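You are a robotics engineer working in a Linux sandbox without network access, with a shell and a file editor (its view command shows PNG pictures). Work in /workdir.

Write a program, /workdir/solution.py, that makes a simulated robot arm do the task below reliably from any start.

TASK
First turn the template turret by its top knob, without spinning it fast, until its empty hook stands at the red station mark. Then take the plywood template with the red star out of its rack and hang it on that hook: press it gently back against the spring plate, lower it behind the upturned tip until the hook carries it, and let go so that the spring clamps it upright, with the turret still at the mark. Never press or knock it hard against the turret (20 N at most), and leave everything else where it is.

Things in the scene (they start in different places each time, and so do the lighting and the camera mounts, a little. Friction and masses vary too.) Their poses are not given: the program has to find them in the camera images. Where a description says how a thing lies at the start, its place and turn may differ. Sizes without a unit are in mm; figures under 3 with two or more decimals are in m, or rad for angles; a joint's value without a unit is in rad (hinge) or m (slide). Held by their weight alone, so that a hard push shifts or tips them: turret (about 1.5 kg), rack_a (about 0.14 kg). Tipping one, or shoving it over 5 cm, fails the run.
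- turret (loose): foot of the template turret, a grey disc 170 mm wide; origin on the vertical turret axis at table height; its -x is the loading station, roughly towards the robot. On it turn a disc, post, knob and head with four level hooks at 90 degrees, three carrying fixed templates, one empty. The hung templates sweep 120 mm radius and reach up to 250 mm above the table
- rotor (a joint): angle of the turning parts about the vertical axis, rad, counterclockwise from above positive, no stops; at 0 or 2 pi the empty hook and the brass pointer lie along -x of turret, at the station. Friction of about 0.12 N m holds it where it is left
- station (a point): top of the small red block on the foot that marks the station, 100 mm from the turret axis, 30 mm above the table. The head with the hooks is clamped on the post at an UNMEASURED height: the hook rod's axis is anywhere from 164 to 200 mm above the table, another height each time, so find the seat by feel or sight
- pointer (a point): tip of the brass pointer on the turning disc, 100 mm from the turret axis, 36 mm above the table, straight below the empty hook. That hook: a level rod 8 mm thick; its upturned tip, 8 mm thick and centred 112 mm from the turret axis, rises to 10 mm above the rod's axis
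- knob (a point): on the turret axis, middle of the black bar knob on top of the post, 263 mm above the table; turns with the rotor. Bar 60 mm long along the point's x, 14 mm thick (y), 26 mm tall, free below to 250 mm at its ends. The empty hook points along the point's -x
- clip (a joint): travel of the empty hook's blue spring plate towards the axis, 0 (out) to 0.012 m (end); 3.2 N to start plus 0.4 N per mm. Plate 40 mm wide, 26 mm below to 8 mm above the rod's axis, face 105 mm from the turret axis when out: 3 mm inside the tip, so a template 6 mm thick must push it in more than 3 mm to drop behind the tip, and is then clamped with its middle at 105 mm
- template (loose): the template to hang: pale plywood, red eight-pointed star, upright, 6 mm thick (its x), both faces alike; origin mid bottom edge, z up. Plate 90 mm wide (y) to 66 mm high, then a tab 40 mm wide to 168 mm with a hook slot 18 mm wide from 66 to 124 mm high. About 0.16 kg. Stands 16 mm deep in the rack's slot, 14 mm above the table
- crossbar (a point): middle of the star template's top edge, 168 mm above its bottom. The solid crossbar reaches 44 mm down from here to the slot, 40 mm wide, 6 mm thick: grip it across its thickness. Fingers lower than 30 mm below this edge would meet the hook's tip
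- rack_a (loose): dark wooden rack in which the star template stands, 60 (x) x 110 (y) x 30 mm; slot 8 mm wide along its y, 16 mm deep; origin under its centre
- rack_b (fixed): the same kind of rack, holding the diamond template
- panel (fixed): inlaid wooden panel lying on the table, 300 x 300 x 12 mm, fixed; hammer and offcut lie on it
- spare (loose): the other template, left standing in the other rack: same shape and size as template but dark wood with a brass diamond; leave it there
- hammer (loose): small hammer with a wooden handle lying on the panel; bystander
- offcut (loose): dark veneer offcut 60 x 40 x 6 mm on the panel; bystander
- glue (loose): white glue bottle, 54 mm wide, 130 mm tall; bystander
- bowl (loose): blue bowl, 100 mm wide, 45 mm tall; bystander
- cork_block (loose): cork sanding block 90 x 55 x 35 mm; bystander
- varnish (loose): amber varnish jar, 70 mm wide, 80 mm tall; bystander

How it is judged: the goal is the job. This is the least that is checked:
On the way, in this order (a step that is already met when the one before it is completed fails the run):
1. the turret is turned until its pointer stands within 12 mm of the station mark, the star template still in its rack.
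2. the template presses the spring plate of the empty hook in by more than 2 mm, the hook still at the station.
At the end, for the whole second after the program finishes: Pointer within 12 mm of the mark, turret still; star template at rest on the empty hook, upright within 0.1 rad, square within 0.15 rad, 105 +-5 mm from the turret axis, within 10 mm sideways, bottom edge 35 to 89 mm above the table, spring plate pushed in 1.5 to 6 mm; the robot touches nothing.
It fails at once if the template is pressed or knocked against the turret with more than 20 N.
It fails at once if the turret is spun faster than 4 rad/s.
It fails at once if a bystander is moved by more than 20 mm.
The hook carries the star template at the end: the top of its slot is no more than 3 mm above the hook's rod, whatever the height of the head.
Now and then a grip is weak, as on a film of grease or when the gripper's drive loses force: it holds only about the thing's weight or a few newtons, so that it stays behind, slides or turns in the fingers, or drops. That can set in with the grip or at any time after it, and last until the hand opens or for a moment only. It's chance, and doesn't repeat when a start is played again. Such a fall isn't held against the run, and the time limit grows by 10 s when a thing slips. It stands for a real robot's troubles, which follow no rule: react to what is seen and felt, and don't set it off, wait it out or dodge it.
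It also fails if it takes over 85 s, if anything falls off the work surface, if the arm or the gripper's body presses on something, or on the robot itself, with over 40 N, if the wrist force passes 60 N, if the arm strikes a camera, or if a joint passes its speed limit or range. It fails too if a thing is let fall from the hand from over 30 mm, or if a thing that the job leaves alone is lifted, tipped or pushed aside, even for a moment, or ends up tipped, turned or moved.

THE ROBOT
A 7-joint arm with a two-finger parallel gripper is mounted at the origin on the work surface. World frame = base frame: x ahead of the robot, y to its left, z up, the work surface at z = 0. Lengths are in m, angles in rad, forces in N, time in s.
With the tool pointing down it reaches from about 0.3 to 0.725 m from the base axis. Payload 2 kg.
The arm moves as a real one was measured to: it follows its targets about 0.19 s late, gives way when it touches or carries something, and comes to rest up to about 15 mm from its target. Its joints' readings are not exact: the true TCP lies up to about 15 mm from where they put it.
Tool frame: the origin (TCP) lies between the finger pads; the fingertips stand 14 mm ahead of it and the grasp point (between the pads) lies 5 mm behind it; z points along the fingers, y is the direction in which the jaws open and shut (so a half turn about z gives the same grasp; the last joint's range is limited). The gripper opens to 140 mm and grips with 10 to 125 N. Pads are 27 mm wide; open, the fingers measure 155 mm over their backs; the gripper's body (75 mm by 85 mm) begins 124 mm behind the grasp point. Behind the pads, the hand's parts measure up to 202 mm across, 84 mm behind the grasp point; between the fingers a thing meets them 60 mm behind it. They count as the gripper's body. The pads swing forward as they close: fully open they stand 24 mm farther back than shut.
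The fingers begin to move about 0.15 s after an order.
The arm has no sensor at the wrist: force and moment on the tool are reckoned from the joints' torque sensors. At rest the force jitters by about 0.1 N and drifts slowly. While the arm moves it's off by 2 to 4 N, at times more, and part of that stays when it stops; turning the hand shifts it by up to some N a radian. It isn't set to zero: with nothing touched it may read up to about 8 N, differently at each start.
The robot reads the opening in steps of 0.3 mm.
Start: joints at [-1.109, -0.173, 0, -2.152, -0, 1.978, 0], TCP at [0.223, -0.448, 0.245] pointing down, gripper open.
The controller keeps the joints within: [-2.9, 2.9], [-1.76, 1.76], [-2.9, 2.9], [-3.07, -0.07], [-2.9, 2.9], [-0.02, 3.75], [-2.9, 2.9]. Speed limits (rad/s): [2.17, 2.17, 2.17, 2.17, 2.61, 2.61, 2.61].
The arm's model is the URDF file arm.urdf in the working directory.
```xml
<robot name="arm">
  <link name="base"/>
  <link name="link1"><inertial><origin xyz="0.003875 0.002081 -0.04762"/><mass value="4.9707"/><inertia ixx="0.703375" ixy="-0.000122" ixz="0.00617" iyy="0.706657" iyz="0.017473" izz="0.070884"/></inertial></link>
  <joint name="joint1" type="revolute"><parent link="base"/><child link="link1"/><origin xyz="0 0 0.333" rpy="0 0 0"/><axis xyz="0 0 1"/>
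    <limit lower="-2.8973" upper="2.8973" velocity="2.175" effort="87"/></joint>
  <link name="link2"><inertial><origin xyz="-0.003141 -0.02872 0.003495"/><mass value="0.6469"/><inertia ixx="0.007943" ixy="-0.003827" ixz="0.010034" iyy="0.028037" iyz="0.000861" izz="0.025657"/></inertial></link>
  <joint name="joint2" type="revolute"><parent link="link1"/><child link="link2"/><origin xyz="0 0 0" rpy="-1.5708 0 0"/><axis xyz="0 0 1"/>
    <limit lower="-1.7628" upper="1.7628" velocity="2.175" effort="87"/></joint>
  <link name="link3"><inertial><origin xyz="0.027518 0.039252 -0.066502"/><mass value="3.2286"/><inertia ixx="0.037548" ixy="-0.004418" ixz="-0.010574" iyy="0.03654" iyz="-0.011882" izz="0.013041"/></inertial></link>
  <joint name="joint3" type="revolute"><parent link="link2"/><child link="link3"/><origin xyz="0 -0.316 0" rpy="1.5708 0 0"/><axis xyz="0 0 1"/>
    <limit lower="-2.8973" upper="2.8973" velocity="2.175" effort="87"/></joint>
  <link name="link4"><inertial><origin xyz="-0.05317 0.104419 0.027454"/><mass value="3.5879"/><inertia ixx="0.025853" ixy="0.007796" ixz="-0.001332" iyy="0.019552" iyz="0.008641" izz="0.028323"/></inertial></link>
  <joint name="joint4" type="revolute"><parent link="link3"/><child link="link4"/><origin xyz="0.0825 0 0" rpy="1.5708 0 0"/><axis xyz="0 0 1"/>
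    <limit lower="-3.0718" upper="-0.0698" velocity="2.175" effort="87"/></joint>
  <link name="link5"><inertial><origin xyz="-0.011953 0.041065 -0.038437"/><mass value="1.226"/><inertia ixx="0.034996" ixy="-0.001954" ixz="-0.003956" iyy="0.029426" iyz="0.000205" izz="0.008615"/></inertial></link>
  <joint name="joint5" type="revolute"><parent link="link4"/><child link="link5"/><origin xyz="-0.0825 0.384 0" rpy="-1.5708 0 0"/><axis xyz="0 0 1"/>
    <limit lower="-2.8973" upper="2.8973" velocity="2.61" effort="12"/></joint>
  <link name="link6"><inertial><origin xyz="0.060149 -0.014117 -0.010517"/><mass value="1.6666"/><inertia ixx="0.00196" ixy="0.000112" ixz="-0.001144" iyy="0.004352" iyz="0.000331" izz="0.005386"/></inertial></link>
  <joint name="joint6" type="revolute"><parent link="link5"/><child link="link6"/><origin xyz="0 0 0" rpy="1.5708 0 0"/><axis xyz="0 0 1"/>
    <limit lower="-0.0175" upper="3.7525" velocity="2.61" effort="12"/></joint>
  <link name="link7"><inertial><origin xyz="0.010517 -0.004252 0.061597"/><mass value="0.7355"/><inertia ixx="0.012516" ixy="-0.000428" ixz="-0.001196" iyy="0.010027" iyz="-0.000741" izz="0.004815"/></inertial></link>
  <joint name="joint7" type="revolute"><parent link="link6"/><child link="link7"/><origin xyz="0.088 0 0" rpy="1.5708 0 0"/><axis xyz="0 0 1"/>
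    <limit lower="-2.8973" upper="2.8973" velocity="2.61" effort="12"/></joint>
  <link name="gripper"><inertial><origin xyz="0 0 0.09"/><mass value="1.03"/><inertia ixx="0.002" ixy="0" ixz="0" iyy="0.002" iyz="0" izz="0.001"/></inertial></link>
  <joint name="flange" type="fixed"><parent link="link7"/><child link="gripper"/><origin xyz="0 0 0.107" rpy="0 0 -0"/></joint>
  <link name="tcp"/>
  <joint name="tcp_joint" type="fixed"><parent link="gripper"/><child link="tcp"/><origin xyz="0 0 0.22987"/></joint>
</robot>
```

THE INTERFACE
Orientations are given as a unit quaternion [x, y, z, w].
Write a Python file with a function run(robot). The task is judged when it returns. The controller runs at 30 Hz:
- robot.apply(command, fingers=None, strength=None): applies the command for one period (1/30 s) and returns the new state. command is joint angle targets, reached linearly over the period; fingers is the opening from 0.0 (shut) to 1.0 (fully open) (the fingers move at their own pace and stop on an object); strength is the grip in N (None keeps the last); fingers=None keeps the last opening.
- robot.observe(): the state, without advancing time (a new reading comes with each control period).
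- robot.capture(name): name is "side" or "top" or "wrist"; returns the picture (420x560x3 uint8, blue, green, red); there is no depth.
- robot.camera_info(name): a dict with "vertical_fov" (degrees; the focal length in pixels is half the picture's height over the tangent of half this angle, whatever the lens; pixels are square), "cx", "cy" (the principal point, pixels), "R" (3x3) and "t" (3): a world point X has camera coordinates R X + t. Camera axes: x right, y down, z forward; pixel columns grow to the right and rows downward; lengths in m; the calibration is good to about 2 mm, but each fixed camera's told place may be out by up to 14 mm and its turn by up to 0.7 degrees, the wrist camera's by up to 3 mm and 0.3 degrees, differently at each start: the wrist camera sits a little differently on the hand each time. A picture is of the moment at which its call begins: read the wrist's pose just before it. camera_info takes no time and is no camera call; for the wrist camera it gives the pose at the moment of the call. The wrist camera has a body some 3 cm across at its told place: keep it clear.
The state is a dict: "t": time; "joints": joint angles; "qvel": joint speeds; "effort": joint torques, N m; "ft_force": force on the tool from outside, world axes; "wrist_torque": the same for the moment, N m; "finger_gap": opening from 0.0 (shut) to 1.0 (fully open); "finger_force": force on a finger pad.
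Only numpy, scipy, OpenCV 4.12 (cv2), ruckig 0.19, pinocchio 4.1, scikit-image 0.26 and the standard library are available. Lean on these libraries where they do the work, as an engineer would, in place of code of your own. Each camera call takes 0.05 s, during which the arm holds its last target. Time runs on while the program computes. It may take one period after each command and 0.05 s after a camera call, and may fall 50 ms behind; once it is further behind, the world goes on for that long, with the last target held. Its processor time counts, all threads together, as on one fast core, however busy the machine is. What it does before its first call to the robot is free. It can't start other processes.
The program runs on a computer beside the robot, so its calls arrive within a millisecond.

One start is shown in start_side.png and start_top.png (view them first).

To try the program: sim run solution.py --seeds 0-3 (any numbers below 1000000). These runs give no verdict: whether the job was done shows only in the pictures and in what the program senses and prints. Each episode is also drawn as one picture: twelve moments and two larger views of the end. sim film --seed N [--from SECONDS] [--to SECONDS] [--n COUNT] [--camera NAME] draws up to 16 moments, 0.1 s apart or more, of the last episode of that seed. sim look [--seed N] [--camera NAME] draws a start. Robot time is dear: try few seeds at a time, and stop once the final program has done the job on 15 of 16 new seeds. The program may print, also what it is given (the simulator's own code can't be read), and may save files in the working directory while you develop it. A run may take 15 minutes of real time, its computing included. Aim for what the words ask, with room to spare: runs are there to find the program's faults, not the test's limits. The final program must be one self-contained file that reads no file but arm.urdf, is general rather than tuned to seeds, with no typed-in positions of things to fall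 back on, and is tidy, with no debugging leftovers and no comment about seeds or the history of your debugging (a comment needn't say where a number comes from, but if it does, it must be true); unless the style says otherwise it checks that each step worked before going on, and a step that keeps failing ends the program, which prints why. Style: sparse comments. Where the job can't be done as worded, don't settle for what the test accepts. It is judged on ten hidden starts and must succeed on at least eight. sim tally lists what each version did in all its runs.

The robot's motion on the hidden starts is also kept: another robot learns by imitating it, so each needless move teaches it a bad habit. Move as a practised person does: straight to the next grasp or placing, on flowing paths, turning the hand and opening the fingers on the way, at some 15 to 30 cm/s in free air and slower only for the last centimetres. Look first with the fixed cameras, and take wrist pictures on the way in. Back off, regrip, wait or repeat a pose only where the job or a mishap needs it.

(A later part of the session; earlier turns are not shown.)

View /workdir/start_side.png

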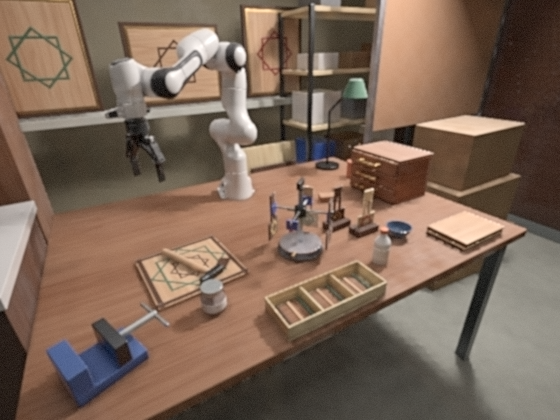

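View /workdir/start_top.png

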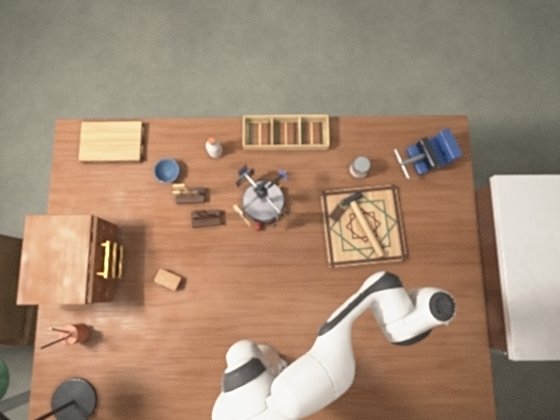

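View /workdir/pics/film_5_0.png

View /workdir/dev/a.png

```text
 0.50 reach_knob/glide       ref [ 223.0 -447.8  245.6] -1.11 hook [-443.3  349.4   63.6] beh [ 0.0 -0.0 -0.0] F [ 2.1 -1.9 -3.2] gap 139.9 0
 0.60 reach_knob/glide       ref [ 224.0 -446.9  246.7] -1.11 hook [-443.3  349.4   63.5] beh [ 0.0 -0.0  0.0] F [ 2.1 -1.9 -3.2] gap 139.9 0
 0.70 reach_knob/glide       ref [ 228.4 -443.0  251.5] -1.10 hook [-443.1  349.2   63.6] beh [ 0.1 -0.0  0.1] F [ 1.8 -1.2 -3.3] gap 139.9 0
 0.85 reach_knob/glide       ref [ 245.0 -428.2  268.2] -1.06 hook [-439.1  344.9   65.4] beh [0.2 0.8 2.0] F [ 1.5 -1.1 -3.5] gap 139.9 0
 0.95 reach_knob/glide       ref [ 261.5 -413.5  282.9] -1.02 hook [-431.8  338.5   71.5] beh [0.5 1.3 3.7] F [-0.2 -0.4 -5.1] gap 139.9 0
 1.05 reach_knob/glide       ref [ 284.0 -393.4  300.6] -0.97 hook [-418.9  328.1   83.2] beh [-0.2  1.9  3.6] F [ 1.2 -0.5 -5.6] gap 139.9 0
 1.20 reach_knob/glide       ref [ 307.4 -372.5  316.1] -0.92 hook [-391.8  306.4  106.7] beh [-2.9  3.2  0.6] F [ 2.4 -0.5 -4.8] gap 139.9 0
 1.30 reach_knob/glide       ref [ 326.6 -355.3  326.9] -0.88 hook [-372.3  291.5  121.2] beh [-3.9  3.7 -1.0] F [ 0.6  1.5 -2.5] gap 139.9 0
 1.45 reach_knob/glide       ref [ 356.3 -328.9  340.6] -0.81 hook [-342.2  268.5  138.9] beh [-4.6  3.4 -1.3] F [ 1.4  1.6 -4.6] gap 139.9 0
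 1.55 reach_knob/glide       ref [ 376.4 -310.9  348.0] -0.77 hook [-322.0  252.9  148.5] beh [-4.9  3.2 -0.8] F [ 1.2  2.5 -4.4] gap 139.9 0
 1.65 reach_knob/glide       ref [ 396.8 -292.7  354.1] -0.72 hook [-301.7  237.2  156.9] beh [-4.2  2.4 -0.1] F [ 2.5  0.1 -5.5] gap 139.9 0
 1.80 reach_knob/glide       ref [ 428.5 -267.8  361.0] -0.65 hook [-257.5  216.1  168.4] beh [-4.2  2.7  0.3] F [ 1.6  1.3 -4.8] gap 139.9 0
 1.90 reach_knob/glide       ref [ 450.2 -252.2  364.1] -0.61 hook [-235.0  198.8  174.3] beh [-4.7  3.1  0.5] F [ 1.2  2.5 -4.8] gap 139.9 0
 2.00 reach_knob/glide       ref [ 476.9 -231.1  366.5] -0.55 hook [-215.5  180.6  178.4] beh [-5.1  3.4  0.8] F [ 2.4  3.5 -5.8] gap 139.9 0
 2.15 reach_knob/glide       ref [ 500.4 -206.8  367.3] -0.49 hook [-191.1  146.4  179.2] beh [-5.5  4.5  1.3] F [ 1.5  4.8 -6.4] gap 139.9 0
 2.25 reach_knob/glide       ref [ 519.8 -187.6  367.3] -0.45 hook [-171.6  129.7  179.2] beh [-4.5  4.6  2.4] F [-0.0  6.0 -4.5] gap 139.9 0
 2.40 reach_knob/glide       ref [ 551.1 -159.3  366.0] -0.38 hook [-139.5  109.7  195.5] beh [-4.4  4.6  3.0] F [-0.5  6.1 -6.1] gap 139.9 0
 2.50 reach_knob/glide       ref [ 573.2 -140.4  363.8] -0.33 hook [-117.8   93.4  196.1] beh [-5.6  4.2  2.4] F [-1.1  5.2 -6.2] gap 139.9 0
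 2.60 reach_knob/glide       ref [ 594.5 -121.8  360.0] -0.28 hook [-95.8  76.1 196.0] beh [-5.4  3.3  1.8] F [-0.7  4.8 -4.6] gap 139.9 0
 2.75 reach_knob/glide       ref [624.0 -95.1 349.1] -0.21 hook [-62.2  47.7 192.7] beh [-5.6  3.7  1.4] F [-0.6  5.7 -3.7] gap 139.9 0
 2.85 reach_knob/glide       ref [637.9 -82.4 337.3] -0.18 hook [-40.7  30.4 187.0] beh [-5.5  4.0  2.0] F [-2.4  6.1 -3.5] gap 137.6 0
 2.95 reach_knob/glide       ref [644.3 -76.4 318.7] -0.17 hook [-21.6  15.5 178.2] beh [-4.8  4.1  2.8] F [ 0.1  4.4 -2.0] gap 113.5 0
 3.10 reach_knob/glide       ref [643.9 -75.9 297.5] -0.17 hook [ -3.6   1.6 158.0] beh [-4.8  3.6  4.6] F [ 1.0  3.5 -3.5] gap 86.1 0
 3.20 reach_knob/glide       ref [643.7 -75.6 285.6] -0.17 hook [  0.4  -1.6 142.9] beh [-4.0  3.0  4.9] F [-0.7  4.6 -3.2] gap 86.1 0
 3.35 reach_knob/glide       ref [643.5 -75.4 273.2] -0.17 hook [ -0.5  -2.4 121.7] beh [-0.9  2.2  4.7] F [-1.4  5.8 -2.6] gap 86.1 0
 3.45 reach_knob/glide       ref [643.4 -75.1 266.0] -0.17 hook [ -0.5  -1.3 111.2] beh [-0.0  1.2  5.1] F [-1.0  7.2 -2.4] gap 86.1 0
 3.55 reach_knob/glide       ref [643.3 -75.0 262.4] -0.17 hook [ -0.5  -0.7 103.4] beh [0.2 0.5 4.1] F [ 0.3  8.0 -2.6] gap 86.1 0
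 3.70 close/hold             ref [643.2 -74.9 262.0] -0.17 hook [-0.6 -0.3 95.8] beh [0.4 0.2 2.7] F [-0.3  7.3 -3.7] gap 86.1 0
 3.80 close/hold             ref [643.2 -74.8 262.0] -0.17 hook [-0.5 -0.0 93.8] beh [ 0.4 -0.0  2.3] F [-0.6  7.1 -3.6] gap 86.1 0
 3.90 close/hold             ref [643.1 -74.7 262.0] -0.17 hook [-0.5  0.2 93.2] beh [ 0.5 -0.2  1.9] F [-0.8  6.9 -3.7] gap 68.0 0
 4.00 close/hold             ref [643.1 -74.7 262.0] -0.17 hook [ 0.0  0.3 93.3] beh [ 0.0 -0.3  1.4] F [-1.8  7.7 -0.5] gap 58.7 34
 4.15 turn_once/glide        ref [643.1 -74.7 262.0] -0.16 hook [-0.2  0.3 93.4] beh [ 0.0 -0.3  1.2] F [-1.3  7.6 -2.8] gap 58.7 33
 4.25 turn_once/glide        ref [643.1 -74.7 262.0] -0.13 hook [-0.1  0.3 93.4] beh [ 0.0 -0.3  1.2] F [-1.4  7.2 -2.6] gap 58.7 33
 4.35 turn_once/glide        ref [643.1 -74.7 262.0] -0.05 hook [-0.1  0.3 93.4] beh [ 0.0 -0.3  1.2] F [-1.9  7.7 -3.7] gap 58.7 33
 4.50 turn_once/glide        ref [643.1 -74.7 262.0] 0.13 hook [-0.1  0.3 93.5] beh [-0.0 -0.3  1.2] F [-3.1  7.3 -2.5] gap 58.7 33
 4.60 turn_once/glide        ref [643.1 -74.6 262.0] 0.27 hook [-0.2  0.3 93.5] beh [ 0.0 -0.4  1.2] F [-3.7  7.7 -2.1] gap 58.7 33
 4.70 turn_once/glide        ref [643.1 -74.6 262.0] 0.44 hook [-0.3  0.3 93.5] beh [ 0.1 -0.4  1.2] F [-4.0  8.4 -2.0] gap 58.7 33
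 4.85 turn_once/glide        ref [643.1 -74.6 262.0] 0.62 hook [-0.2  0.5 93.5] beh [ 0.2 -0.4  1.2] F [-3.8  8.6 -4.0] gap 58.7 33
 4.95 turn_once/glide        ref [643.2 -74.6 262.0] 0.76 hook [-0.3  0.5 93.5] beh [ 0.3 -0.4  1.1] F [-3.9  9.2 -5.6] gap 58.7 33
 5.10 turn_once/glide        ref [643.1 -74.6 262.0] 0.96 hook [-0.2  0.4 93.6] beh [ 0.3 -0.6  1.1] F [-1.5 12.0 -5.1] gap 58.7 33
 5.20 turn_once/glide        ref [643.1 -74.7 262.0] 1.10 hook [-0.2  0.4 93.6] beh [ 0.4 -0.6  1.1] F [-3.0 13.8 -4.4] gap 58.7 33
 5.30 turn_once/glide        ref [643.1 -74.7 262.0] 1.24 hook [-0.3  0.4 93.6] beh [ 0.5 -0.5  1.0] F [-4.0 12.1 -5.2] gap 58.7 33
 5.45 turn_once/glide        ref [643.1 -74.7 262.0] 1.39 hook [-0.1  0.6 93.7] beh [ 0.3 -0.6  1.0] F [-0.3 14.1 -4.4] gap 58.7 33
 5.55 turn_once/glide        ref [643.1 -74.7 262.0] 1.43 hook [-0.1  0.6 93.7] beh [ 0.3 -0.6  1.0] F [-1.5 13.8 -4.8] gap 58.7 33
 5.65 turn_once/glide        ref [643.1 -74.7 262.0] 1.44 hook [-0.2  0.6 93.7] beh [ 0.3 -0.6  1.0] F [-1.5 14.5 -4.9] gap 58.7 33
 5.80 turn_once/hold         ref [643.1 -74.8 262.0] 1.44 hook [ 0.1  0.5 93.7] beh [ 0.0 -0.6  0.9] F [ 2.2 14.2 -5.0] gap 58.7 33
 5.90 open/hold              ref [643.1 -74.8 262.0] 1.44 hook [ 0.2  0.5 93.7] beh [ 0.0 -0.6  0.9] F [ 2.0 14.2 -5.0] gap 58.7 33
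 6.05 open/hold              ref [643.1 -74.8 262.0] 1.44 hook [ 0.3  0.4 93.3] beh [-0.1 -0.6  0.9] F [ 4.8 13.1 -4.5] gap 64.7 0
 6.25 reach_template/glide   ref [643.1 -74.8 262.1] 1.44 hook [-0.3  0.1 93.0] beh [-0.4 -0.5  1.5] F [ 4.1 12.7 -4.3] gap 90.1 0
 6.35 reach_template/glide   ref [643.1 -74.8 263.6] 1.44 hook [-0.1  0.1 93.0] beh [-0.5 -0.5  1.6] F [ 4.1 12.6 -4.5] gap 90.1 0
 6.45 reach_template/glide   ref [643.1 -74.8 271.3] 1.44 hook [-0.1 -0.2 93.0] beh [-0.5 -0.2  1.7] F [ 4.1 12.8 -4.9] gap 90.1 0
 6.60 reach_template/glide   ref [643.1 -74.8 295.5] 1.44 hook [-1.8 -0.8 98.8] beh [0.9 0.4 2.5] F [ 4.7 13.0 -6.3] gap 90.1 0
 6.70 reach_template/glide   ref [641.9 -73.6 310.1] 1.45 hook [ -2.0  -0.9 109.7] beh [1.4 0.6 3.0] F [ 3.8 11.0 -7.5] gap 90.1 0
 6.80 reach_template/glide   ref [631.7 -63.3 320.9] 1.47 hook [ -1.2  -1.2 125.5] beh [0.6 0.6 1.9] F [ 6.1 12.3 -6.7] gap 80.2 0
 6.95 reach_template/glide   ref [611.5 -42.8 323.4] 1.51 hook [  4.1  -6.8 146.1] beh [ 1.3  0.8 -1.2] F [ 4.2 14.0 -3.7] gap 42.6 0
 7.05 reach_template/glide   ref [592.1 -23.2 320.6] 1.55 hook [ 15.1 -16.6 152.8] beh [ 2.8  1.3 -1.8] F [ 3.1 15.3 -4.2] gap 34.0 0
 7.20 reach_template/glide   ref [563.1   6.2 312.6] 1.62 hook [ 43.8 -40.6 153.8] beh [ 0.7  3.5 -0.4] F [ 1.6 12.4 -3.8] gap 34.0 0
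 7.30 reach_template/glide   ref [544.0  25.6 306.0] 1.66 hook [ 66.1 -58.8 151.1] beh [-1.2  5.6 -0.3] F [ 1.1 15.6 -4.7] gap 34.0 0
 7.40 reach_template/glide   ref [525.1  44.8 298.4] 1.70 hook [ 88.4 -75.7 146.4] beh [-2.3  6.3 -0.6] F [ 1.4 15.1 -3.6] gap 34.0 0
 7.55 reach_template/glide   ref [497.3  72.9 284.5] 1.76 hook [ 121.6 -100.2  135.7] beh [-3.4  5.8 -0.1] F [ 1.1 12.1 -4.2] gap 34.0 0
 7.65 reach_template/glide   ref [479.6  90.9 272.6] 1.80 hook [ 142.5 -115.7  127.1] beh [-3.6  5.0  0.4] F [-0.0 13.8 -3.8] gap 34.0 0
 7.75 reach_template/glide   ref [460.6 110.1 253.1] 1.84 hook [ 162.7 -131.2  116.8] beh [-3.1  4.4  0.9] F [ 0.0 13.6 -4.1] gap 34.0 0
 7.90 reach_template/glide   ref [451.4 119.5 230.7] 1.86 hook [ 191.3 -153.2   96.6] beh [-3.1  4.7  1.6] F [ 0.5 13.4 -2.3] gap 34.0 0
 8.00 reach_template/glide   ref [450.7 120.3 213.5] 1.86 hook [ 205.2 -163.7   80.5] beh [-3.2  4.7  1.5] F [ 2.3 13.9 -2.0] gap 34.0 0
 8.15 reach_template/glide   ref [450.8 120.2 196.9] 1.86 hook [ 214.2 -169.4   53.8] beh [-2.2  3.5  2.6] F [ 1.3 13.1 -2.6] gap 34.0 0
 8.25 reach_template/glide   ref [450.9 120.1 188.8] 1.86 hook [ 215.4 -169.0   38.7] beh [-1.6  1.7  4.2] F [ 2.2 15.3 -2.3] gap 34.0 0
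 8.35 reach_template/glide   ref [451.0 120.0 180.9] 1.86 hook [ 215.4 -168.9   27.9] beh [-0.8  0.8  4.4] F [ 2.1 15.5 -1.4] gap 34.0 0
 8.50 reach_template/glide   ref [451.0 120.0 172.8] 1.86 hook [ 215.0 -169.0   16.3] beh [-0.0  0.8  2.9] F [ 1.3 14.2 -1.8] gap 34.0 0
 8.60 reach_template/glide   ref [451.0 120.0 172.1] 1.86 hook [ 215.1 -169.0   10.2] beh [0.1 0.8 1.9] F [ 1.3 14.6 -2.6] gap 34.0 0
 8.70 close/hold             ref [451.0 120.0 172.1] 1.86 hook [ 215.4 -168.8    6.5] beh [-0.1  0.7  1.2] F [ 1.9 14.4 -2.3] gap 34.0 0
 8.80 close/hold             ref [451.0 120.0 172.1] 1.86 hook [ 215.9 -168.6    5.2] beh [-0.6  0.6  0.7] F [ 1.3 14.2 -2.5] gap 34.0 0
 8.90 close/hold             ref [451.0 120.0 172.1] 1.86 hook [ 215.9 -168.6    5.2] beh [-0.7  0.5  0.0] F [ 1.5 14.2 -2.4] gap 15.8 0
 9.00 close/hold             ref [451.0 120.0 172.1] 1.86 hook [ 215.4 -168.8    5.5] beh [-0.2  0.7 -0.6] F [ 1.6 14.9 -4.6] gap 3.3 58
 9.15 hang/glide             ref [451.0 120.0 173.2] 1.86 hook [ 215.5 -168.8    5.4] beh [-0.3  0.7 -0.7] F [ 2.1 15.1 -3.1] gap 3.3 59
 9.25 hang/glide             ref [451.0 120.0 178.8] 1.86 hook [ 215.5 -168.8    5.4] beh [-0.3  0.7 -0.5] F [ 2.0 15.1 -4.4] gap 3.3 59
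 9.35 hang/glide             ref [451.0 120.0 188.4] 1.86 hook [ 215.0 -169.0    6.2] beh [-0.0  0.8  0.3] F [ 1.6 15.0 -6.3] gap 3.3 58
 9.50 hang/glide             ref [451.0 119.9 208.2] 1.86 hook [ 214.5 -169.2   14.6] beh [0.8 1.2 2.1] F [ 1.1 14.9 -9.1] gap 3.3 58
 9.60 hang/glide             ref [451.4 116.1 222.2] 1.85 hook [ 214.5 -169.2   25.3] beh [0.9 1.2 2.1] F [ 1.9 15.5 -8.4] gap 3.3 58
 9.70 hang/glide             ref [453.1  97.8 233.1] 1.80 hook [ 214.3 -167.8   39.5] beh [0.6 0.8 1.0] F [ 1.7 15.4 -8.2] gap 3.3 58
 9.85 hang/glide             ref [456.0  66.5 235.7] 1.73 hook [ 211.0 -155.4   59.7] beh [ 0.9 -0.6 -2.1] F [ 1.3 12.1 -4.7] gap 3.3 58
 9.95 hang/glide             ref [458.5  38.8 233.3] 1.66 hook [ 206.5 -137.9   67.0] beh [ 1.5 -1.0 -3.3] F [ 2.6 12.7 -3.8] gap 3.3 59
10.10 hang/glide             ref [464.4  -2.5 227.5] 1.56 hook [198.0 -99.2  67.2] beh [ 1.8 -4.1 -1.9] F [ 2.9  9.7 -3.4] gap 3.3 59
10.20 hang/glide             ref [472.6 -28.2 224.0] 1.50 hook [192.6 -71.3  63.6] beh [ 0.5 -6.9 -0.4] F [ 4.2 12.6 -6.6] gap 3.3 58
10.30 hang/glide             ref [484.9 -46.9 221.5] 1.46 hook [184.7 -45.7  60.1] beh [-0.2 -7.1  0.3] F [ 3.8 13.0 -5.7] gap 3.3 58
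10.45 hang/glide             ref [505.8 -56.4 220.6] 1.44 hook [166.5 -14.8  55.8] beh [ 0.0 -6.6  0.5] F [ 5.4 11.9 -6.5] gap 3.3 58
10.55 hang/glide             ref [513.7 -57.4 220.6] 1.44 hook [152.4  -3.8  53.8] beh [ 0.5 -6.2  0.8] F [ 6.5 12.8 -6.1] gap 3.3 58
10.65 hang/glide             ref [518.5 -58.0 220.7] 1.44 hook [138.8  -0.6  52.7] beh [ 1.6 -4.1  1.1] F [ 4.4 13.5 -5.5] gap 3.3 59
10.80 hang/glide             ref [522.9 -58.5 220.7] 1.44 hook [126.2  -1.3  51.8] beh [ 3.7 -0.4  1.6] F [ 5.7 12.4 -5.0] gap 3.3 59
10.90 hang/glide             ref [526.4 -59.0 220.7] 1.44 hook [122.2  -1.5  52.0] beh [3.4 0.5 1.6] F [ 6.1 12.1 -5.0] gap 3.3 59
11.05 hang/glide             ref [531.6 -59.7 220.8] 1.44 hook [118.4  -1.7  53.4] beh [1.4 0.9 0.4] F [ 6.1 12.3 -6.2] gap 3.3 59
11.15 hang/glide             ref [535.1 -60.2 220.8] 1.44 hook [115.7  -1.7  54.3] beh [ 0.4  1.0 -0.6] F [ 7.0 12.7 -6.7] gap 3.3 59
11.25 hang/glide             ref [538.4 -60.6 220.8] 1.44 hook [112.5  -1.8  54.7] beh [-0.1  1.1 -1.2] F [ 7.4 12.9 -6.9] gap 3.3 59
11.40 hang/glide             ref [541.1 -61.0 220.8] 1.44 hook [105.0  -2.0  55.6] beh [ 1.8  1.3 -2.2] F [11.6 13.0 -6.5] gap 3.3 59
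11.50 hang/hold              ref [541.2 -61.1 220.8] 1.44 hook [101.2  -2.0  55.6] beh [ 3.1  1.4 -2.1] F [13.0 13.0 -6.2] gap 3.3 59
11.60 hang/hold              ref [541.2 -61.1 220.8] 1.44 hook [100.0  -2.0  55.6] beh [ 3.3  1.4 -2.1] F [13.0 12.6 -6.1] gap 3.3 59
11.75 hang/hold              ref [541.2 -61.2 220.9] 1.44 hook [100.4  -2.0  55.4] beh [ 2.2  1.4 -2.0] F [12.8 12.5 -5.3] gap 3.3 59
11.85 hang/hold              ref [541.2 -61.2 220.9] 1.44 hook [100.4  -2.0  55.4] beh [ 2.0  1.4 -1.9] F [12.7 12.4 -5.2] gap 3.3 59
12.00 hang/hold              ref [541.2 -61.2 220.9] 1.44 hook [100.6  -2.0  55.3] beh [ 1.8  1.5 -1.8] F [12.3 12.2 -4.6] gap 3.3 59
12.10 hang/hold              ref [541.2 -61.2 220.9] 1.44 hook [100.7  -2.0  55.2] beh [ 1.7  1.5 -1.7] F [12.3 12.2 -4.3] gap 3.3 60
12.20 hang/hold              ref [541.2 -61.3 221.0] 1.44 hook [100.8  -2.0  55.2] beh [ 1.5  1.5 -1.7] F [12.2 12.0 -4.0] gap 3.3 60
12.35 hang/glide             ref [541.2 -61.3 220.8] 1.44 hook [101.3  -1.9  55.1] beh [ 1.1  1.4 -1.4] F [12.0 11.5 -4.7] gap 3.3 59
12.45 hang/glide             ref [541.2 -61.3 219.1] 1.44 hook [101.3  -1.9  55.1] beh [ 0.9  1.4 -1.4] F [12.0 11.5 -4.8] gap 3.3 59
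12.55 hang/glide             ref [541.2 -61.3 214.9] 1.44 hook [101.5  -1.9  54.9] beh [ 0.9  1.4 -1.6] F [11.5 11.4 -4.2] gap 3.3 59
12.70 hang/glide             ref [541.2 -61.3 210.6] 1.44 hook [103.0  -1.2  52.2] beh [-0.5  0.9 -2.1] F [10.2 11.4 -3.7] gap 3.3 59
12.80 hang/glide             ref [541.2 -61.3 207.1] 1.44 hook [102.9  -0.7  48.9] beh [-0.7  0.3 -2.0] F [ 9.5 10.6 -3.1] gap 3.3 59
12.95 hang/glide             ref [541.2 -61.3 202.0] 1.44 hook [102.5  -0.4  43.3] beh [-0.3 -0.1 -1.5] F [ 9.6 12.8 -1.6] gap 3.3 59
13.05 hang/glide             ref [541.2 -61.3 200.3] 1.44 hook [102.4  -0.4  39.9] beh [-0.2 -0.1 -1.3] F [ 9.0 12.8 -1.5] gap 3.3 59
13.15 hang/glide             ref [541.2 -61.3 200.1] 1.44 hook [102.4  -0.4  36.9] beh [-0.1 -0.1 -1.4] F [ 8.9 12.5 -1.6] gap 3.3 59
13.30 hang/hold              ref [541.2 -61.3 200.1] 1.44 hook [102.3  -0.4  36.6] beh [-0.1 -0.1 -2.8] F [10.5 12.9  1.5] gap 3.3 59
13.40 hang/hold              ref [541.2 -61.3 200.1] 1.44 hook [102.3  -0.4  36.6] beh [-0.1 -0.1 -3.4] F [10.6 12.8  1.6] gap 3.3 59
13.50 hang/hold              ref [540.7 -61.3 200.8] 1.44 hook [102.3  -0.4  36.6] beh [-0.1 -0.1 -3.6] F [10.6 12.8  1.6] gap 3.3 59
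13.65 hang/hold              ref [539.8 -61.2 202.3] 1.44 hook [103.4  -0.4  36.3] beh [-1.0 -0.2 -3.2] F [ 4.7 13.2  2.6] gap 3.3 59
13.75 open/hold              ref [539.4 -61.2 202.8] 1.44 hook [103.5  -0.4  36.4] beh [-0.7 -0.2 -2.7] F [ 4.3 13.2  0.8] gap 3.3 59
13.85 open/hold              ref [539.4 -61.2 202.8] 1.44 hook [103.6  -0.4  36.4] beh [-0.2 -0.2 -1.8] F [ 4.5 13.1  0.6] gap 3.3 59
13.95 open/hold              ref [539.4 -61.2 202.8] 1.44 hook [104.6  -0.3  35.6] beh [-0.5 -0.1 -0.7] F [ 4.0 12.9 -3.1] gap 21.4 0
14.10 hang/glide             ref [539.4 -61.2 205.2] 1.44 hook [104.7  -0.2  35.2] beh [-0.8 -0.2  0.3] F [ 3.8 12.6 -2.4] gap 28.0 0
14.20 hang/glide             ref [539.4 -61.2 214.3] 1.44 hook [104.7  -0.2  35.1] beh [-0.8 -0.1  1.0] F [ 4.2 12.7 -2.9] gap 28.0 0
14.30 hang/glide             ref [539.2 -61.2 236.2] 1.44 hook [103.5  -0.3  37.1] beh [ 0.1 -0.0  2.3] F [ 5.0 12.8 -5.0] gap 28.0 0
14.45 hang/glide             ref [531.8 -60.2 258.2] 1.44 hook [102.7  -0.3  52.0] beh [1.2 0.1 4.5] F [ 3.9 13.7 -6.6] gap 28.0 0
14.55 hang/glide             ref [519.9 -58.6 268.3] 1.44 hook [104.8  -0.3  69.2] beh [1.5 0.1 4.1] F [ 4.3 13.9 -5.9] gap 28.0 0
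14.70 hang/glide             ref [510.3 -57.4 272.6] 1.44 hook [116.7  -0.1  93.4] beh [ 1.2 -0.0  0.5] F [ 3.6 12.4 -6.1] gap 28.0 0
14.80 hang/glide             ref [509.7 -57.3 272.8] 1.44 hook [126.2   0.0 102.7] beh [-0.2 -0.2 -2.1] F [ 3.8 12.7 -4.8] gap 28.0 0
14.90 hang/hold              ref [509.7 -57.3 272.8] 1.44 hook [132.1   0.1 105.8] beh [-1.1 -0.3 -2.4] F [ 3.2 13.1 -4.4] gap 28.0 0
15.05 hang/hold              ref [509.7 -57.3 272.8] 1.44 hook [134.5   0.2 104.4] beh [-1.3 -0.3  0.3] F [ 3.4 13.1 -4.0] gap 28.0 0
 0.42 pa0.46               ax [644.0 -72.0 182.0  -0.0] [-0.0 -0.0] rot 1.396 mk 2.999/0.14 tem [460.0 124.0 182.0] [ -0.0  -0.0 314.0] mnt [ 0.2  1.7 -0.0]
 0.73                      ax [644.0 -72.0 182.0  -0.0] [-0.0 -0.0] rot 1.396 mk 2.999/0.14 tem [460.0 124.0 182.0] [ -0.0  -0.0 314.0] mnt [ 0.2  1.7 -0.0]
 1.05                      ax [644.0 -72.0 182.0  -0.0] [-0.0 -0.0] rot 1.396 mk 2.999/0.14 tem [460.0 124.0 182.0] [ -0.0  -0.0 314.0] mnt [ 0.2  1.7 -0.0]
 1.37                      ax [644.0 -72.0 182.0  -0.0] [-0.0 -0.0] rot 1.396 mk 2.999/0.14 tem [460.0 124.0 182.0] [ -0.0  -0.0 314.0] mnt [ 0.2  1.7 -0.0]
 1.68 ra0.89               ax [647.3 -82.5 182.0  -0.0] [-0.0 -0.0] rot 1.396 mk 2.999/0.14 tem [463.9 111.6 182.0] [ -0.0  -0.0 288.0] mnt [0.3 1.6 0.3]
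 2.00 te0.86 ra0.85        ax [640.7 -77.4 182.0  -0.0] [-0.0 -0.0] rot 1.396 mk 2.999/0.14 tem [454.9 119.8 182.0] [ -0.0   0.0 282.0] mnt [0.4 1.4 0.6]
 2.32 tu0.68 te0.89 ra0.87 ax [644.9 -77.3 167.5   0.0] [-0.0  0.0] rot 1.400 mk 3.022/0.33 tem [454.0 118.4 182.1] [ -0.0  -0.0 281.0] mnt [0.6 1.3 0.6]
 2.63 tu0.71 te0.91 ra0.65 ax [644.4 -76.2 167.6   0.0] [-0.0 -0.0] rot 1.404 mk 3.024/0.30 tem [453.1 118.9 182.1] [ -1.0   1.0 284.0] mnt [0.6 1.2 0.5]
 2.95 tu0.73 te0.83 ra0.76 ax [643.4 -75.3 167.5   0.0] [0.0 0.0] rot 1.405 mk 3.026/0.32 tem [452.1 119.5 182.0] [ -0.0   1.0 287.0] mnt [0.6 1.1 0.4]
 3.27 tu0.70 te0.80 ra0.85 ax [643.3 -74.9 167.5   0.0] [ 0.0 -0.0] rot 1.405 mk 3.024/0.32 tem [451.8 119.9 182.0] [ -0.0   1.0 288.0] mnt [0.6 1.2 0.8]
 3.58 tu0.72 te0.68 ra0.86 ax [643.1 -74.7 167.5   0.0] [ 0.0 -0.0] rot 1.405 mk 3.023/0.32 tem [451.6 120.1 182.0] [ -1.0   1.0 288.0] mnt [0.6 1.2 1.0]
 4.07 tu0.72               ax [643.1 -74.5 167.4   0.0] [ 0.3 -0.4] rot 1.406 mk 3.022/0.31 tem [451.6 120.1 182.0] [ -1.0   1.0 288.0] mnt [0.6 1.1 1.0]
 4.38 tu0.73               ax [643.1 -74.5 167.4   0.0] [ 0.2 -0.4] rot 1.431 mk 3.019/0.31 tem [451.6 120.2 182.0] [ -1.0   1.0 288.0] mnt [0.6 1.1 1.0]
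 4.70 tu0.73               ax [643.2 -74.6 167.4   0.0] [ 0.3 -0.9] rot 1.716 mk 3.016/0.37 tem [451.5 120.2 182.0] [ -1.0   1.0 288.0] mnt [0.7 1.2 1.0]
 5.02 tu0.74               ax [643.1 -74.7 167.4   0.0] [ 0.3 -0.5] rot 2.149 mk 3.016/0.40 tem [451.3 120.3 182.0] [ -1.0   1.0 288.0] mnt [0.7 1.3 0.9]
 5.33 tu0.71               ax [643.1 -74.8 167.4   0.0] [ 0.4 -1.1] rot 2.589 mk 3.017/0.42 tem [451.1 120.3 182.0] [ -1.0   1.0 288.0] mnt [0.8 1.4 0.9]
 5.65 tu0.67               ax [643.1 -74.8 167.4   0.0] [ 0.2 -1.7] rot 2.945 mk 3.019/0.42 tem [451.0 120.4 182.0] [ -1.0   1.0 288.0] mnt [0.9 1.5 0.8]
 5.90 tu0.66               ax [643.0 -74.9 167.5   0.0] [-0.2 -1.7] rot 3.008 mk 3.019/0.41 tem [450.9 120.4 182.0] [ -1.0   1.0 288.0] mnt [0.9 1.5 0.9]
 6.12 tu0.66               ax [642.9 -75.0 167.5   0.0] [-0.2 -2.2] rot 3.010 mk 3.019/0.40 tem [450.8 120.4 182.0] [ -1.0   1.0 288.0] mnt [1.0 1.6 0.9]
 6.17 tu0.65               ax [642.2 -75.0 167.5   0.0] [-0.0 -0.1] rot 3.010 mk 3.019/0.40 tem [450.6 120.4 182.0] [ -1.0   1.0 288.0] mnt [1.1 1.7 1.0]
 6.48 tu0.69               ax [642.1 -75.1 167.5   0.0] [-0.0 -0.2] rot 3.010 mk 3.018/0.39 tem [450.6 120.3 182.0] [ -1.0   1.0 288.0] mnt [1.2 1.8 1.0]
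 6.80 tu0.71               ax [642.1 -75.1 167.5   0.0] [-0.0 -0.2] rot 3.010 mk 3.019/0.39 tem [450.5 120.4 182.0] [ -1.0   1.0 288.0] mnt [1.2 1.8 1.2]
 7.12 tu0.67               ax [642.1 -75.0 167.5   0.0] [-0.0 -0.2] rot 3.010 mk 3.019/0.38 tem [450.5 120.5 182.0] [ -1.0   1.0 288.0] mnt [1.2 1.8 1.3]
 7.43 tu0.67 ra0.82        ax [642.2 -75.1 167.4  -0.0] [ 0.1 -0.2] rot 3.011 mk 3.018/0.37 tem [450.6 120.2 182.0] [ -1.0   1.0 288.0] mnt [1.2 1.7 1.2]
 7.75 tu0.55 te0.81 ra0.72 ax [642.1 -74.9 167.4   0.0] [ 0.1 -0.2] rot 3.010 mk 3.017/0.37 tem [450.8 120.3 182.0] [ -1.0   1.0 288.0] mnt [1.2 1.6 1.1]
 8.07 tu0.62 te0.90 ra0.60 ax [642.3 -74.9 167.4   0.0] [ 0.0 -0.2] rot 3.010 mk 3.015/0.37 tem [451.0 120.0 182.1] [ -0.0   0.0 288.0] mnt [1.2 1.5 1.0]
 8.38 tu0.65 te0.88 ra0.72 ax [642.3 -74.9 167.3  -0.0] [ 0.0 -0.2] rot 3.010 mk 3.011/0.38 tem [451.0 120.0 182.1] [ -0.0   0.0 287.0] mnt [1.2 1.5 0.9]
 9.07 tu0.73 te0.79        ax [642.3 -74.9 167.3  -0.0] [ 0.0 -0.2] rot 3.010 mk 3.009/0.38 tem [-0.6  0.3  9.2] [   -4.0    -1.0 -1571.0] mnt [1.3 1.5 1.0]
 9.38 tu0.66 te0.69        ax [642.3 -75.0 167.3  -0.0] [ 0.1 -0.2] rot 3.010 mk 3.007/0.39 tem [-0.6  0.3  9.0] [   -5.0    -1.0 -1571.0] mnt [1.3 1.5 1.1]
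 9.70 tu0.68 te0.67        ax [642.3 -75.1 167.3  -0.0] [ 0.1 -0.2] rot 3.010 mk 3.005/0.39 tem [-0.5  0.3  8.9] [   -5.0    -1.0 -1572.0] mnt [1.3 1.5 1.2]
10.02 tu0.57 te0.72        ax [642.4 -75.2 167.4   0.0] [ 0.0 -0.2] rot 3.010 mk 3.004/0.39 tem [-0.4  0.3  8.8] [   -5.0    -2.0 -1573.0] mnt [1.3 1.5 1.2]
10.33 tu0.61 te0.63        ax [642.5 -75.0 167.3   0.0] [ 0.0 -0.2] rot 3.010 mk 3.004/0.39 tem [-0.4  0.3  8.6] [   -6.0    -2.0 -1573.0] mnt [1.3 1.5 1.3]
10.65 tu0.69 te0.65        ax [642.5 -74.9 167.3   0.0] [ 0.0 -0.2] rot 3.010 mk 3.005/0.38 tem [-0.3  0.3  8.5] [   -7.0    -1.0 -1573.0] mnt [1.2 1.5 1.5]
10.97 tu0.73 te0.70        ax [642.5 -75.0 167.3   0.1] [ 0.1 -0.6] rot 3.010 mk 3.006/0.38 tem [-0.2  0.3  8.4] [   -8.0    -1.0 -1574.0] mnt [1.3 1.5 1.6]
11.28 tu0.78 te0.73        ax [642.5 -75.0 167.3   0.1] [ 0.0 -0.2] rot 3.010 mk 3.006/0.38 tem [-0.2  0.3  8.4] [   -9.0    -1.0 -1574.0] mnt [1.3 1.5 1.6]
11.60 tu0.72 te0.37        ax [642.5 -75.1 167.2   7.2] [0.2 0.8] rot 3.010 mk 3.006/0.38 tem [-0.1  0.3  8.3] [   -9.0    -1.0 -1574.0] mnt [1.2 1.6 1.7]
11.92 tu0.75 te0.37        ax [642.5 -75.2 167.2   6.9] [ 0.2 -0.0] rot 3.010 mk 3.006/0.38 tem [-0.1  0.3  8.2] [   -9.0    -1.0 -1574.0] mnt [1.2 1.6 1.7]
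12.23 tu0.76 te0.37        ax [642.5 -75.2 167.2   6.6] [ 0.0 -0.1] rot 3.010 mk 3.006/0.39 tem [-0.0  0.3  8.1] [  -10.0    -1.0 -1574.0] mnt [1.2 1.6 1.8]
12.55 tu0.77 te0.38        ax [642.5 -75.2 167.2   5.9] [ 0.0 -0.2] rot 3.010 mk 3.007/0.39 tem [0.0 0.3 8.1] [  -10.0    -1.0 -1575.0] mnt [1.2 1.6 1.8]
12.87 tu0.77 te0.40        ax [642.5 -75.2 167.2   4.6] [-0.4 -0.2] rot 3.010 mk 3.007/0.38 tem [0.1 0.3 8.0] [  -11.0    -1.0 -1575.0] mnt [1.2 1.6 1.8]
13.18 tu0.75 te0.42        ax [642.5 -75.3 167.2   5.3] [-0.2 -0.7] rot 3.010 mk 3.007/0.38 tem [0.1 0.3 7.8] [  -12.0    -0.0 -1575.0] mnt [1.2 1.6 1.8]
13.50 tu0.75 te0.42        ax [642.5 -75.3 167.2   5.2] [-0.2 -0.5] rot 3.010 mk 3.007/0.38 tem [0.2 0.3 7.7] [  -12.0    -0.0 -1575.0] mnt [1.3 1.6 1.9]
13.98 tu0.71 te0.60        ax [642.5 -75.0 167.2   2.7] [-0.5 -0.8] rot 3.010 mk 3.007/0.38 tem [538.8 -61.3 212.3] [  -8.0   35.0 -127.0] mnt [1.2 1.6 1.9]
14.30 tu0.75 te0.26        ax [642.5 -75.0 167.2   2.7] [-0.5 -0.9] rot 3.010 mk 3.007/0.37 tem [538.9 -61.3 212.3] [  -7.0   35.0 -127.0] mnt [1.2 1.6 1.9]
14.62 tu0.72 te0.31        ax [642.5 -75.0 167.2   2.7] [-0.5 -0.8] rot 3.010 mk 3.007/0.37 tem [538.9 -61.4 212.6] [  -6.0   32.0 -126.0] mnt [1.2 1.6 1.9]
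14.93 tu0.70 te0.37        ax [642.6 -74.9 167.2   2.7] [-0.5 -0.6] rot 3.010 mk 3.007/0.37 tem [538.9 -61.4 212.7] [  -5.0   32.0 -125.0] mnt [1.2 1.6 1.9]
```

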